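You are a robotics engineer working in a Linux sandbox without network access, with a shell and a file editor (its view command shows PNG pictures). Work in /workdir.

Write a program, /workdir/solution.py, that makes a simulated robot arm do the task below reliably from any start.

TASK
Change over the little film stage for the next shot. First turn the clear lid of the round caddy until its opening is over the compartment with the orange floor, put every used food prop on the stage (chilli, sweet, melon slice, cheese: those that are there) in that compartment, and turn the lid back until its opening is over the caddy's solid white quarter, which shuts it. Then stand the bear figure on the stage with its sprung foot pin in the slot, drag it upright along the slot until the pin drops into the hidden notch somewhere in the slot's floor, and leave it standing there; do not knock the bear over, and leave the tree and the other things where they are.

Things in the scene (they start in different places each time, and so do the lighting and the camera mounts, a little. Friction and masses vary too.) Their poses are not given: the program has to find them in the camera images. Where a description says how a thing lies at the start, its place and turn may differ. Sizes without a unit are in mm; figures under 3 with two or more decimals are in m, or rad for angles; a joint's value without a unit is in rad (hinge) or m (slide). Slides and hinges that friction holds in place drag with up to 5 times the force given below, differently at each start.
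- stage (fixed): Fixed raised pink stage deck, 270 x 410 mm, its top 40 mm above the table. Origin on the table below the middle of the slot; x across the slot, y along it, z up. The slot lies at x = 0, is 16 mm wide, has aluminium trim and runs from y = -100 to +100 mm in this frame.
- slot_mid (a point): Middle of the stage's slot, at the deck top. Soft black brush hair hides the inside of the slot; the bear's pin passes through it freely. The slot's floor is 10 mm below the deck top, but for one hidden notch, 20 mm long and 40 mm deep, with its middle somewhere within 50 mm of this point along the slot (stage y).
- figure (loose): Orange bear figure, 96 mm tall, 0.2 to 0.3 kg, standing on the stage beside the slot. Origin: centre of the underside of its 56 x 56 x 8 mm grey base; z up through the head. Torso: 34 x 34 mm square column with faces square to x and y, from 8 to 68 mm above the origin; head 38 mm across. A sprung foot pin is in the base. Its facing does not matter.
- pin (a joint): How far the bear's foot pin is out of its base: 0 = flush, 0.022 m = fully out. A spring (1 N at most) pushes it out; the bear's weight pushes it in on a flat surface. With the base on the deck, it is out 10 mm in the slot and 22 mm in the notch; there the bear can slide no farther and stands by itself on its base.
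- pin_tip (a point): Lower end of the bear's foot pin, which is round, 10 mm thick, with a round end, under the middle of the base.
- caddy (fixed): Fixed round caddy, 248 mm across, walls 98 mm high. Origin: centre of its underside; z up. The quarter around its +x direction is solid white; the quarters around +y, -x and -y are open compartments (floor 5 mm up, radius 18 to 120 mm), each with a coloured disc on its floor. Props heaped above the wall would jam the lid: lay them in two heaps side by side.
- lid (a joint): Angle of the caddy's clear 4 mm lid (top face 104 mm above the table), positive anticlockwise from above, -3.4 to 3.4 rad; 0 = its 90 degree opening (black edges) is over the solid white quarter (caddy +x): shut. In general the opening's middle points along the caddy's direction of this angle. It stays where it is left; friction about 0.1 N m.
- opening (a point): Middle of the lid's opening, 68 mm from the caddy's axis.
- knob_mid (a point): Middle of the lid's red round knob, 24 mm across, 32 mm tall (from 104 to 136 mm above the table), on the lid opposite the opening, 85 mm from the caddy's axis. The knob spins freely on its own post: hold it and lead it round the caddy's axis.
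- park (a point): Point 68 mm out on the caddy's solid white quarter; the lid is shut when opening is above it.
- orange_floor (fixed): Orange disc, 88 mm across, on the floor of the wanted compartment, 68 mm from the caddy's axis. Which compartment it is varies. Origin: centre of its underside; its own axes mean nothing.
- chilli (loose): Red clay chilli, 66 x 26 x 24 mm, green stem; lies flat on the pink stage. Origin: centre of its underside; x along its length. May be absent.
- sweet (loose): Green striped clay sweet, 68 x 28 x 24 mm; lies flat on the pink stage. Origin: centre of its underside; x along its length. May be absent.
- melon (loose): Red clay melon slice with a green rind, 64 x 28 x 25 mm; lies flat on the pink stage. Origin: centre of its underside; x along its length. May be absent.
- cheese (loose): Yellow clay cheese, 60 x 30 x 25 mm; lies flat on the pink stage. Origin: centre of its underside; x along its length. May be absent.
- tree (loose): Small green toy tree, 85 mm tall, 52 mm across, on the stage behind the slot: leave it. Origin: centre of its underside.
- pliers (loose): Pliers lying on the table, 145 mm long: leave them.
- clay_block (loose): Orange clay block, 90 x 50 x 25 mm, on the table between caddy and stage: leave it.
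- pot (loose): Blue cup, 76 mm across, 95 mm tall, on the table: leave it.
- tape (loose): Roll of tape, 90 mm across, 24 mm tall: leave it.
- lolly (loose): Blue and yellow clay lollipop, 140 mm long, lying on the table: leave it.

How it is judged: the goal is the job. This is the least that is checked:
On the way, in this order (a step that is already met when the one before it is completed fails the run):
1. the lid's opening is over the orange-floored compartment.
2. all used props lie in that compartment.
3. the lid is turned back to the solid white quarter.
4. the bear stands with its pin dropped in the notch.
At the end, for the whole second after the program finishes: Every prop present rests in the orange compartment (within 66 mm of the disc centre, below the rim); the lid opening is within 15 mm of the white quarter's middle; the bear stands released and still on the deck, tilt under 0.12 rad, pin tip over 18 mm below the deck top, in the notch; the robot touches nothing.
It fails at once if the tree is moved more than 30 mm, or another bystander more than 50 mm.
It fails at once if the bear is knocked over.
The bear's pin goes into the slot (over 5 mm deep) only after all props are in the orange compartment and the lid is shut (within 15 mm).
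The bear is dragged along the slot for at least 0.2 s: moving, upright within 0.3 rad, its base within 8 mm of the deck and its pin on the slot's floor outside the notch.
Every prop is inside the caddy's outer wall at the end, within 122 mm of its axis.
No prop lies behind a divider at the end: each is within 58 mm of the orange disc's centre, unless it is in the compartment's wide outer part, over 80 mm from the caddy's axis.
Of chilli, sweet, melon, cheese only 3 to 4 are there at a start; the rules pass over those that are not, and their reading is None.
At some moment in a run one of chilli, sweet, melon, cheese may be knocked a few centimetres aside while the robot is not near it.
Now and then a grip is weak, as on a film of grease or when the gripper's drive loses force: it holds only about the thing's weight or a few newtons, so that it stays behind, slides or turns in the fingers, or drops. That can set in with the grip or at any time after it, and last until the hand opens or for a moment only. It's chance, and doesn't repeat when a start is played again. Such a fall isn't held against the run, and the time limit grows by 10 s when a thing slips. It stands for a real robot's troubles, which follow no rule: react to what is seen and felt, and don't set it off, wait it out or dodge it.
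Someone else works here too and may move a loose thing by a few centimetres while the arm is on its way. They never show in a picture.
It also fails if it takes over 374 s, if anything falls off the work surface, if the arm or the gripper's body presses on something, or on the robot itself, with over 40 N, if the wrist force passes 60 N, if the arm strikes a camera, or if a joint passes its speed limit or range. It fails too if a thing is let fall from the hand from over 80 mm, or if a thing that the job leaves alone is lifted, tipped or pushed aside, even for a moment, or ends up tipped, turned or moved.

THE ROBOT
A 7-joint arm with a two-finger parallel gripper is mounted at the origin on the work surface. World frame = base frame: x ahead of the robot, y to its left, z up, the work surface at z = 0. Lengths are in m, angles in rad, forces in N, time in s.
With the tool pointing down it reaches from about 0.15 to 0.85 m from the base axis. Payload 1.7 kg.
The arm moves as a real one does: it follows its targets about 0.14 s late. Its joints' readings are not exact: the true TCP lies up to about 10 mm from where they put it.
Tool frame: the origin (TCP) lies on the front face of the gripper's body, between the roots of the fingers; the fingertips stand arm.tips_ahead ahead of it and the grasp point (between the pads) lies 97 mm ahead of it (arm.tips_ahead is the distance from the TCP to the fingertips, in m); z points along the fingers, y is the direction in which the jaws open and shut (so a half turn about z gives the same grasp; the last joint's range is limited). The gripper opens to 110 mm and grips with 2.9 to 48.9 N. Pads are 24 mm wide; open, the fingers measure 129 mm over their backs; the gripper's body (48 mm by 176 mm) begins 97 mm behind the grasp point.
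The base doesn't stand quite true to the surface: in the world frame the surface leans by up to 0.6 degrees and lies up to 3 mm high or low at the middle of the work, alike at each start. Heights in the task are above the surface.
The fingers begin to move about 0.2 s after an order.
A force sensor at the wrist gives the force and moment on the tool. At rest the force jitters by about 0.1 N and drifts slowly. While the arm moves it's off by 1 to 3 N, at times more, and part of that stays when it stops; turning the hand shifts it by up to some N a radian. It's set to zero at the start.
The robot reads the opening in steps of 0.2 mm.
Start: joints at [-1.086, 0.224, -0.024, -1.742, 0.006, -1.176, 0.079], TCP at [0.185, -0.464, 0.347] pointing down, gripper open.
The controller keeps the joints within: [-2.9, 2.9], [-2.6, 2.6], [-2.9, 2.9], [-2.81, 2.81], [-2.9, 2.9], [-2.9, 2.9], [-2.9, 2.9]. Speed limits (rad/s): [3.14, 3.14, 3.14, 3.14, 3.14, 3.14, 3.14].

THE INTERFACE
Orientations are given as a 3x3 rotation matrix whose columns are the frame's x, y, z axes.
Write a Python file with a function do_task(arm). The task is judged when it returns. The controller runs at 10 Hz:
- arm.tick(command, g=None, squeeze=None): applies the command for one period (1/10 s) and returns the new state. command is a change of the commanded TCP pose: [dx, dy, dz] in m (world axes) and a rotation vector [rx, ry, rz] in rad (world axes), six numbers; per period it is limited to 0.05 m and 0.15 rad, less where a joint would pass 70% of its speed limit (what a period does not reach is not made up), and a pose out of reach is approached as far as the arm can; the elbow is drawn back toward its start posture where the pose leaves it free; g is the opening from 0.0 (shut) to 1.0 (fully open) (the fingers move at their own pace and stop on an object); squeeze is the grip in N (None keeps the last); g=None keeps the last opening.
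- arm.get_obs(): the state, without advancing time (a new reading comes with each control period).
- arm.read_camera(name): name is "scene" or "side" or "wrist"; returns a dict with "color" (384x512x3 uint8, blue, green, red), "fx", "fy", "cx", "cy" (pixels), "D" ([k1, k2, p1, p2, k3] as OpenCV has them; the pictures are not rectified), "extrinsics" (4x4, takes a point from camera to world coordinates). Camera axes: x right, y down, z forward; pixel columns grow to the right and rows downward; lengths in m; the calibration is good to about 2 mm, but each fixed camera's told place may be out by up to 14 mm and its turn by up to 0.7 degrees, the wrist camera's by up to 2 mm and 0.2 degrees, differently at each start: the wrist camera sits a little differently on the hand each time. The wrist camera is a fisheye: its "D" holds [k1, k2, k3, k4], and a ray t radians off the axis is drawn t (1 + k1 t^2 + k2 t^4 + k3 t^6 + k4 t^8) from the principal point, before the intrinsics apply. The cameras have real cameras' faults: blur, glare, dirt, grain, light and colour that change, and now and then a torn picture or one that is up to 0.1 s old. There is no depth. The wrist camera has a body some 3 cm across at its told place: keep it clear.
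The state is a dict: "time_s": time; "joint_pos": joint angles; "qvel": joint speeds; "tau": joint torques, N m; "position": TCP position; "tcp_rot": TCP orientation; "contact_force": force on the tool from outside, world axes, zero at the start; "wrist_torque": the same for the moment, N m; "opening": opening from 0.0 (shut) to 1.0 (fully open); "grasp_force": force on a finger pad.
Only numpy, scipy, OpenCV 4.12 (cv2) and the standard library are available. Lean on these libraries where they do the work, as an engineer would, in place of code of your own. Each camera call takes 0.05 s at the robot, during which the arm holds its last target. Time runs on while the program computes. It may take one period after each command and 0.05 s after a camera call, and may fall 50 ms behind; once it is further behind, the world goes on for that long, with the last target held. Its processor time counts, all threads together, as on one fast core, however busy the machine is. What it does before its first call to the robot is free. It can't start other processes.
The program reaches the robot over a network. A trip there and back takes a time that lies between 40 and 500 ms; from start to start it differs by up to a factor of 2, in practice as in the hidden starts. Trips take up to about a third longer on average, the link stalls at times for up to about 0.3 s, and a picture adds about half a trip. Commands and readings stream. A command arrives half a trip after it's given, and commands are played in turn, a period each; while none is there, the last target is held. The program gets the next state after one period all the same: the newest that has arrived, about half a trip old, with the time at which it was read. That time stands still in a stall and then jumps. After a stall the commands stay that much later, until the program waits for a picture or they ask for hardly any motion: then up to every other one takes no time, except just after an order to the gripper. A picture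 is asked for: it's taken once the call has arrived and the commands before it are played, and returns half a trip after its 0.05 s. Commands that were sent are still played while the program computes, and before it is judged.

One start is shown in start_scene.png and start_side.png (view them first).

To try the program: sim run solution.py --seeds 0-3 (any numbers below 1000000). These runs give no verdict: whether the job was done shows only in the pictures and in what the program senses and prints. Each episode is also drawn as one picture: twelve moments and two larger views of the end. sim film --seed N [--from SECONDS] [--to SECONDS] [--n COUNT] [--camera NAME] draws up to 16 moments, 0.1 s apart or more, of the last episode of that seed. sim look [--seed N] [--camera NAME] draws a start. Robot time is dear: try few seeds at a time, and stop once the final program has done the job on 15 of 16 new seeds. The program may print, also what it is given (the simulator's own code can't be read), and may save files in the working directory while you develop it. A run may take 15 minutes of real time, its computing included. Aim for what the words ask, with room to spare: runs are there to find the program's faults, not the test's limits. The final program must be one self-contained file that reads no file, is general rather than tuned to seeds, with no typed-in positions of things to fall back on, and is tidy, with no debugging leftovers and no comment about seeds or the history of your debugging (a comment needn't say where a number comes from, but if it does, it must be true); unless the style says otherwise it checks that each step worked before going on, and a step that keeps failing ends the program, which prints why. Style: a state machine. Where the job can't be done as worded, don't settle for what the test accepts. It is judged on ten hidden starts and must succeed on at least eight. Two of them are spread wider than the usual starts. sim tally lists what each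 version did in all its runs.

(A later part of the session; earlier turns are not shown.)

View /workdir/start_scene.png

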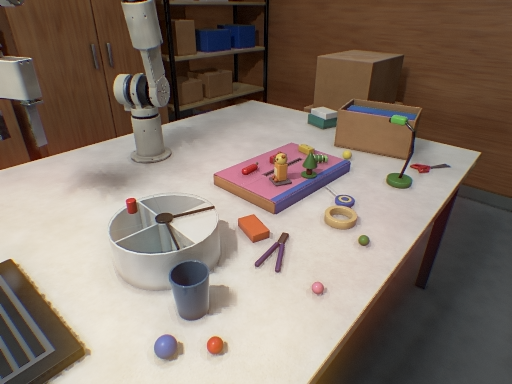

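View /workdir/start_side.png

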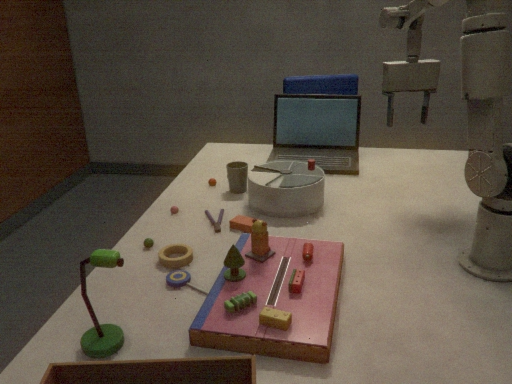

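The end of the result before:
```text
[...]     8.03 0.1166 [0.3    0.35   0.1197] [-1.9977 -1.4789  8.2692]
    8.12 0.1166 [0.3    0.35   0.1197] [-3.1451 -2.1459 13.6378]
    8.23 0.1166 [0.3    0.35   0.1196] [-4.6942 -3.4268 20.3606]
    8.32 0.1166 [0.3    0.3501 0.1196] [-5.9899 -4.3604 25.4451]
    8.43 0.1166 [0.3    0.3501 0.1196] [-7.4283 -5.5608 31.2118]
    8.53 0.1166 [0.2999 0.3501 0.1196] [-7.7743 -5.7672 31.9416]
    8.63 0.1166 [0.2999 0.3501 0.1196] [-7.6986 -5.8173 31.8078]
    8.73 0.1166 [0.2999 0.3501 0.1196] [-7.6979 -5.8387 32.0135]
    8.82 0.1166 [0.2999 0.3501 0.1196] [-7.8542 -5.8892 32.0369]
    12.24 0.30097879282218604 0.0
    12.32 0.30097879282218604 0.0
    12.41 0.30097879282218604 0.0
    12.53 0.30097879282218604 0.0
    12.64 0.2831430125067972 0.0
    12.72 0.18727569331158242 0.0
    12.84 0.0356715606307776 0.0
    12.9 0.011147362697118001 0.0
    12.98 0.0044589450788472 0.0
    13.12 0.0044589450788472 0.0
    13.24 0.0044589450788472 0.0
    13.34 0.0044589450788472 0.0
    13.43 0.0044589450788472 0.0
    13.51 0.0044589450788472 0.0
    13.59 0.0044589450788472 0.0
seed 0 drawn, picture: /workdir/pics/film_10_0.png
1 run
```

```bash
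cd /workdir; python3 -c "
import cv2,numpy as np,pickle,glob
rows=[]
for f in sorted(glob.glob('d/ex2*')):
  o=pickle.load(open(f,'rb'))
  rows.append(np.hstack([c['color'] for n,c,_ in o[2:]]))
  c=o[3][1];s=o[3][2];T=np.eye(4);T[:3,:3]=s['tcp_rot'];T[:3,3]=s['position'];print((np.linalg.inv(T)@c['extrinsics'])[:3].round(4).ravel(),c['fx'],c['cx'],c['D'])
cv2.imwrite('m.png',np.vstack(rows[:4]));cv2.imwrite('m2.png',np.vstack(rows[4:]))
o=pickle.load(open('d/ex3.pkl','rb'))
cv2.imwrite('m3.png',np.hstack([cv2.resize(c['color'][50:384,200:512],None,fx=2,fy=2,interpolation=cv2.INTER_CUBIC) for c in (o[0],o[2],o[3])]))
"
```

View /workdir/m.png

View /workdir/m2.png

View /workdir/m3.png

```text
[ 1.000e-03 -9.591e-01 -2.830e-01  8.450e-02  1.000e+00  1.100e-03
 -2.000e-04  1.710e-02  5.000e-04 -2.830e-01  9.591e-01 -6.910e-02] 335.44000000000005 255.5 [-0.012  0.     0.     0.   ]
[ 1.000e-03 -9.592e-01 -2.829e-01  8.440e-02  1.000e+00  1.100e-03
 -2.000e-04  1.710e-02  5.000e-04 -2.829e-01  9.592e-01 -6.920e-02] 335.44000000000005 255.5 [-0.012  0.     0.     0.   ]
[ 1.200e-03 -9.591e-01 -2.829e-01  8.440e-02  1.000e+00  1.400e-03
 -2.000e-04  1.700e-02  6.000e-04 -2.829e-01  9.591e-01 -6.910e-02] 335.44000000000005 255.5 [-0.012  0.     0.     0.   ]
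[ 1.500e-03 -9.591e-01 -2.829e-01  8.440e-02  1.000e+00  1.600e-03
 -1.000e-04  1.690e-02  6.000e-04 -2.829e-01  9.591e-01 -6.910e-02] 335.44000000000005 255.5 [-0.012  0.     0.     0.   ]
[ 1.400e-03 -9.591e-01 -2.829e-01  8.440e-02  1.000e+00  1.500e-03
 -1.000e-04  1.690e-02  6.000e-04 -2.829e-01  9.591e-01 -6.910e-02] 335.44000000000005 255.5 [-0.012  0.     0.     0.   ]
[ 1.100e-03 -9.591e-01 -2.829e-01  8.440e-02  1.000e+00  1.200e-03
 -2.000e-04  1.700e-02  6.000e-04 -2.829e-01  9.591e-01 -6.910e-02] 335.44000000000005 255.5 [-0.012  0.     0.     0.   ]
[ 1.100e-03 -9.592e-01 -2.829e-01  8.440e-02  1.000e+00  1.200e-03
 -2.000e-04  1.700e-02  5.000e-04 -2.829e-01  9.592e-01 -6.910e-02] 335.44000000000005 255.5 [-0.012  0.     0.     0.   ]
[ 1.100e-03 -9.591e-01 -2.829e-01  8.440e-02  1.000e+00  1.200e-03
 -2.000e-04  1.710e-02  6.000e-04 -2.829e-01  9.591e-01 -6.910e-02] 335.44000000000005 255.5 [-0.012  0.     0.     0.   ]
```

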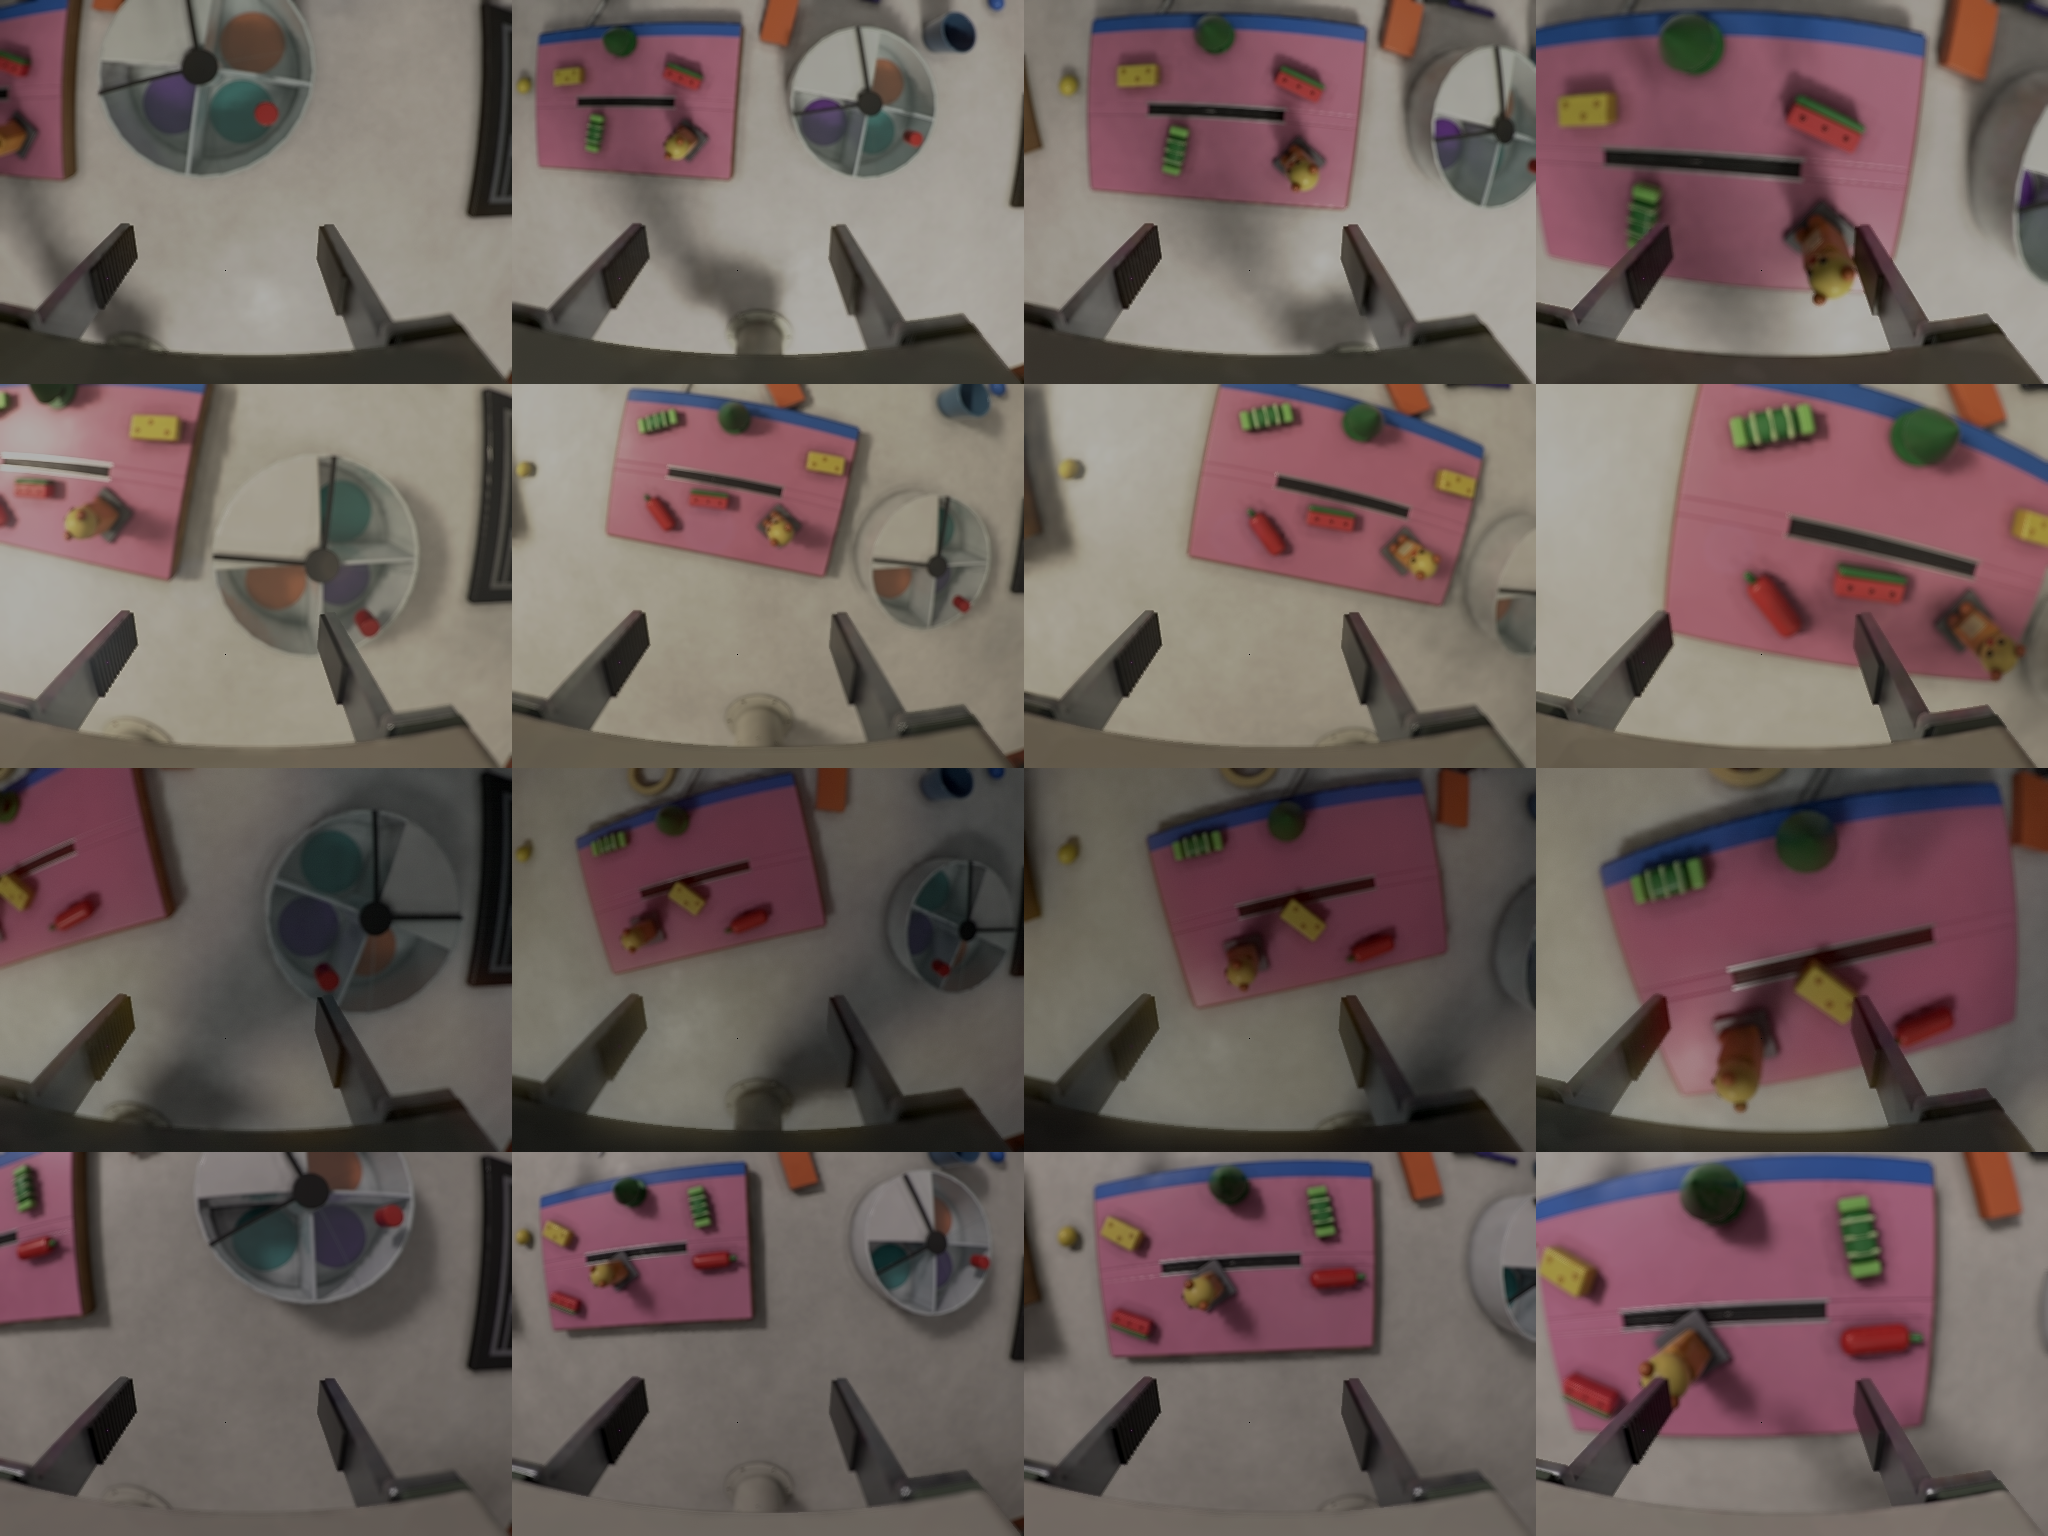

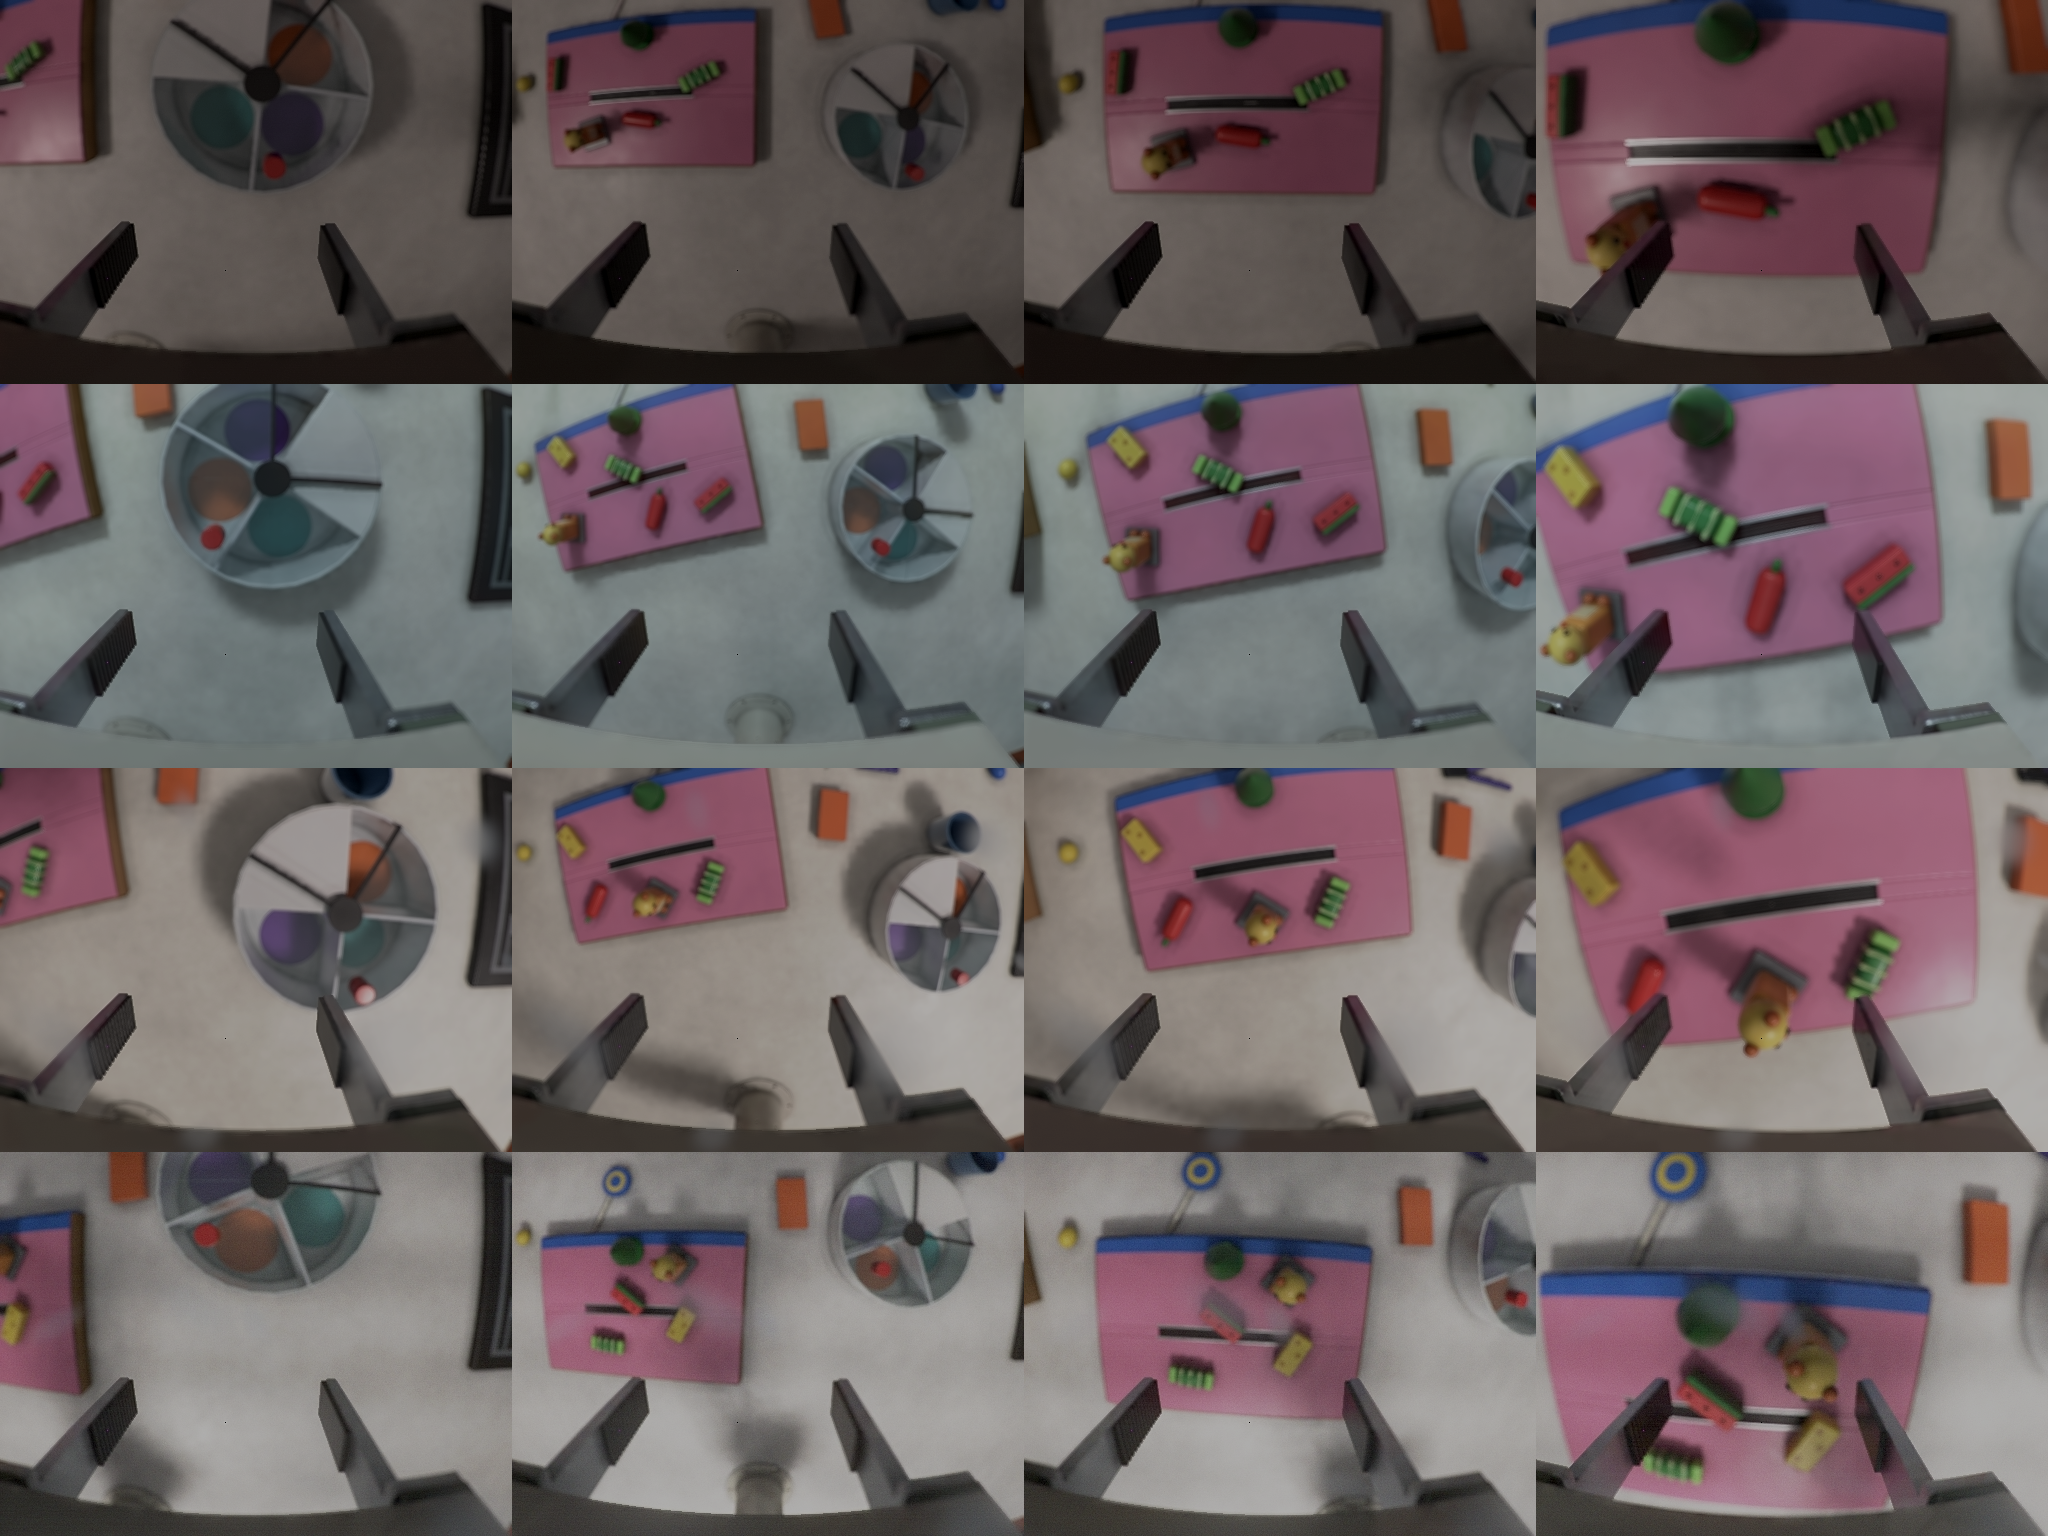

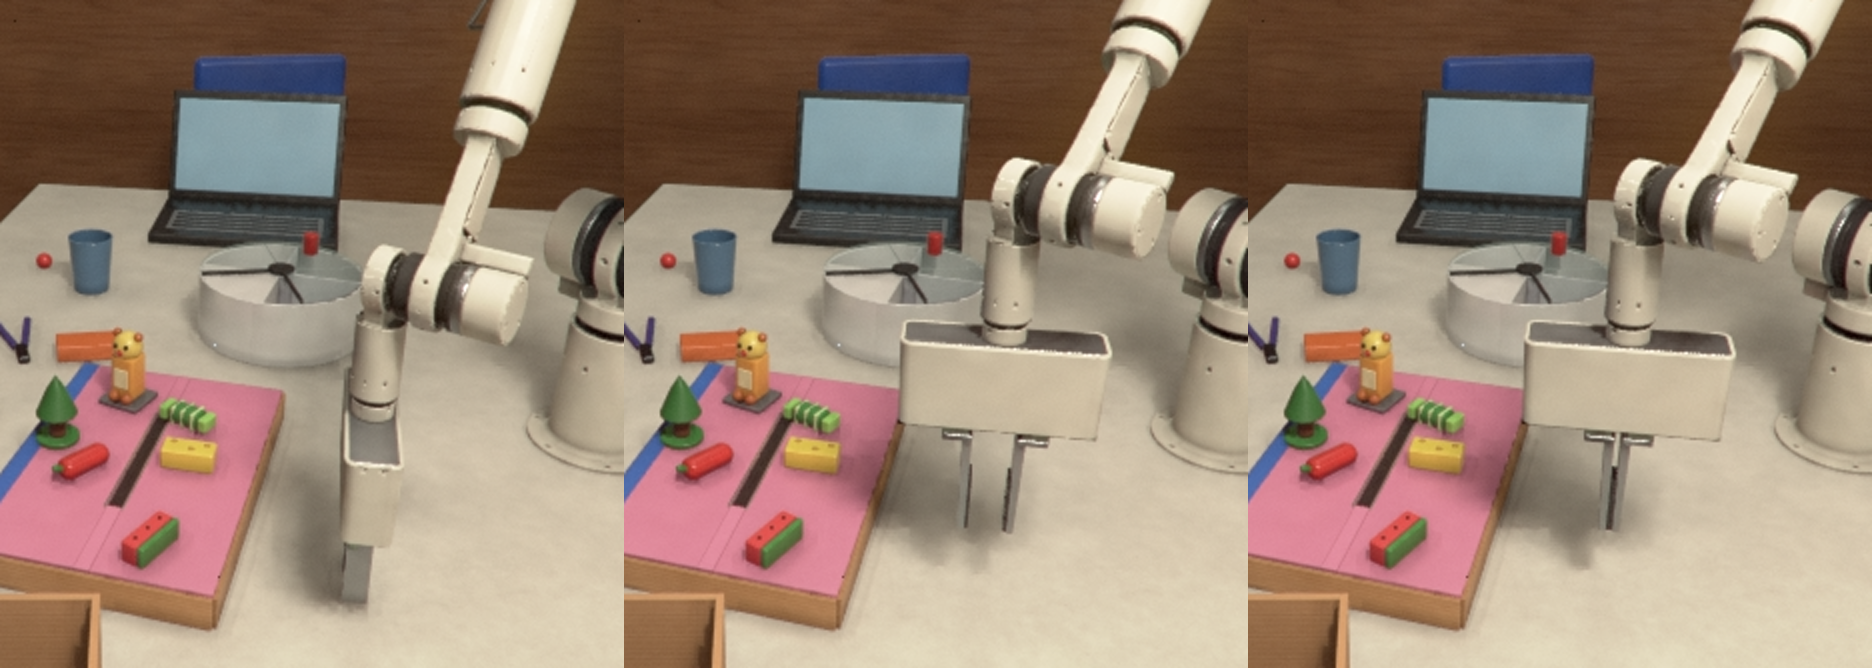

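```bash
cd /workdir; cat > t1.py <<'E'
import cv2,numpy as np,pickle,glob
rows=[];rows2=[]
for f in sorted(glob.glob('d/ex1*'))+sorted(glob.glob('d/ex2*')):
  o=pickle.load(open(f,'rb'))
  w=np.ones(3);r=[];r2=[]
  for n,c,_ in ([o[3],o[6],o[7]] if 'ex1' in f else [o[2],o[4],o[5]]):
    im=cv2.GaussianBlur(c['color'].astype(np.float32),(0,0),.8)
    px=im[:330:4,::4].reshape(-1,3); px=px[px.sum(1)>np.percentile(px.sum(1),35)]
    for tol in (.25,.12,.08):
        q=px/w; s=np.ptp(q,axis=1)/q.max(1); m=np.median(px[s<tol],0); w=m/m.mean()
    im=im/m*.75
    print(m,(s<tol).mean().round(2),end=' | ')
    hsv=cv2.cvtColor(im.astype(np.float32),cv2.COLOR_BGR2HSV)
    pk=(hsv[...,0]>300)&(hsv[...,0]<350)&(hsv[...,1]>.2); print(np.median(hsv[pk],0).round(2),end=' || ')
    r.append(np.clip(im*255,0,255).astype(np.uint8)[:300])
    h=hsv.copy();h[...,2]=1;h[...,1]=np.clip(h[...,1]*1.3,0,1);r2.append((cv2.cvtColor(h,cv2.COLOR_HSV2BGR)*255).astype(np.uint8)[:300])
  print();rows.append(np.hstack([r[0],r2[0],r[2],r2[2]]))
cv2.imwrite('m.png',np.vstack(rows[:5]));cv2.imwrite('m2.png',np.vstack(rows[5:]))
E
python3 t1.py
```

View /workdir/m.png

View /workdir/m2.png

```text
[173.      176.00002 176.10474] 0.99 | [3.4512e+02 2.4000e-01 6.2000e-01] || [167.51677 173.11754 175.6212 ] 0.88 | [3.2803e+02 2.5000e-01 7.5000e-01] || [170.58414 174.9938  176.00002] 0.83 | [3.3567e+02 2.9000e-01 7.3000e-01] || 
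[133.33612 143.32948 149.73047] 0.97 | [332.57   0.38   0.59] || [139.10406 148.80078 153.7511 ] 0.75 | [333.22   0.36   0.61] || [140.92068 150.0429  155.06732] 0.41 | [333.78   0.36   0.63] || 
[137.01172 152.0519  158.00026] 0.77 | [3.3498e+02 3.1000e-01 7.7000e-01] || [128.38219 145.60098 152.32811] 0.77 | [335.18   0.37   0.73] || [149.38562 161.39355 166.9999 ] 0.53 | [340.77   0.36   0.7 ] || 
[ 92.25172  97.80701 102.8553 ] 0.69 | [335.42   0.43   0.83] || [ 87.02396  98.06602 103.04472] 0.7 | [329.54   0.43   0.66] || [110.227104 123.36552  129.49158 ] 0.36 | [328.59   0.41   0.67] || 
[101.06148 106.12494 112.74836] 0.87 | [328.87   0.37   0.9 ] || [105.01631 110.01137 116.84581] 0.78 | [329.42   0.37   0.81] || [122.00558 127.94792 135.5169 ] 0.44 | [329.33   0.37   0.79] || 
[81.35236 85.62358 92.31348] 0.88 | [332.22   0.35   0.83] || [79.15326  83.497795 90.82405 ] 0.76 | [331.87   0.4    0.73] || [ 96.023834 100.98282  109.187096] 0.42 | [332.09   0.39   0.72] || 
[129.31714 128.19609 118.92601] 0.88 | [333.62   0.39   0.83] || [130.12184  130.27206  121.601654] 0.77 | [331.03   0.38   0.78] || [149.00385 149.79877 139.99619] 0.44 | [330.19   0.37   0.75] || 
[135.85841 143.18796 150.45888] 0.9 | [330.69   0.38   0.62] || [131.84766 139.8269  148.20703] 0.78 | [328.6    0.36   0.72] || [143.63403 150.93677 156.99954] 0.44 | [330.36   0.37   0.73] || 
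[142.07356 145.90665 149.68648] 0.97 | [334.41   0.38   0.57] || [147.35596 150.58875 153.82452] 0.81 | [334.4    0.35   0.68] || [146.92789 149.25967 152.70163] 0.65 | [3.3445e+02 3.3000e-01 7.1000e-01] ||
```

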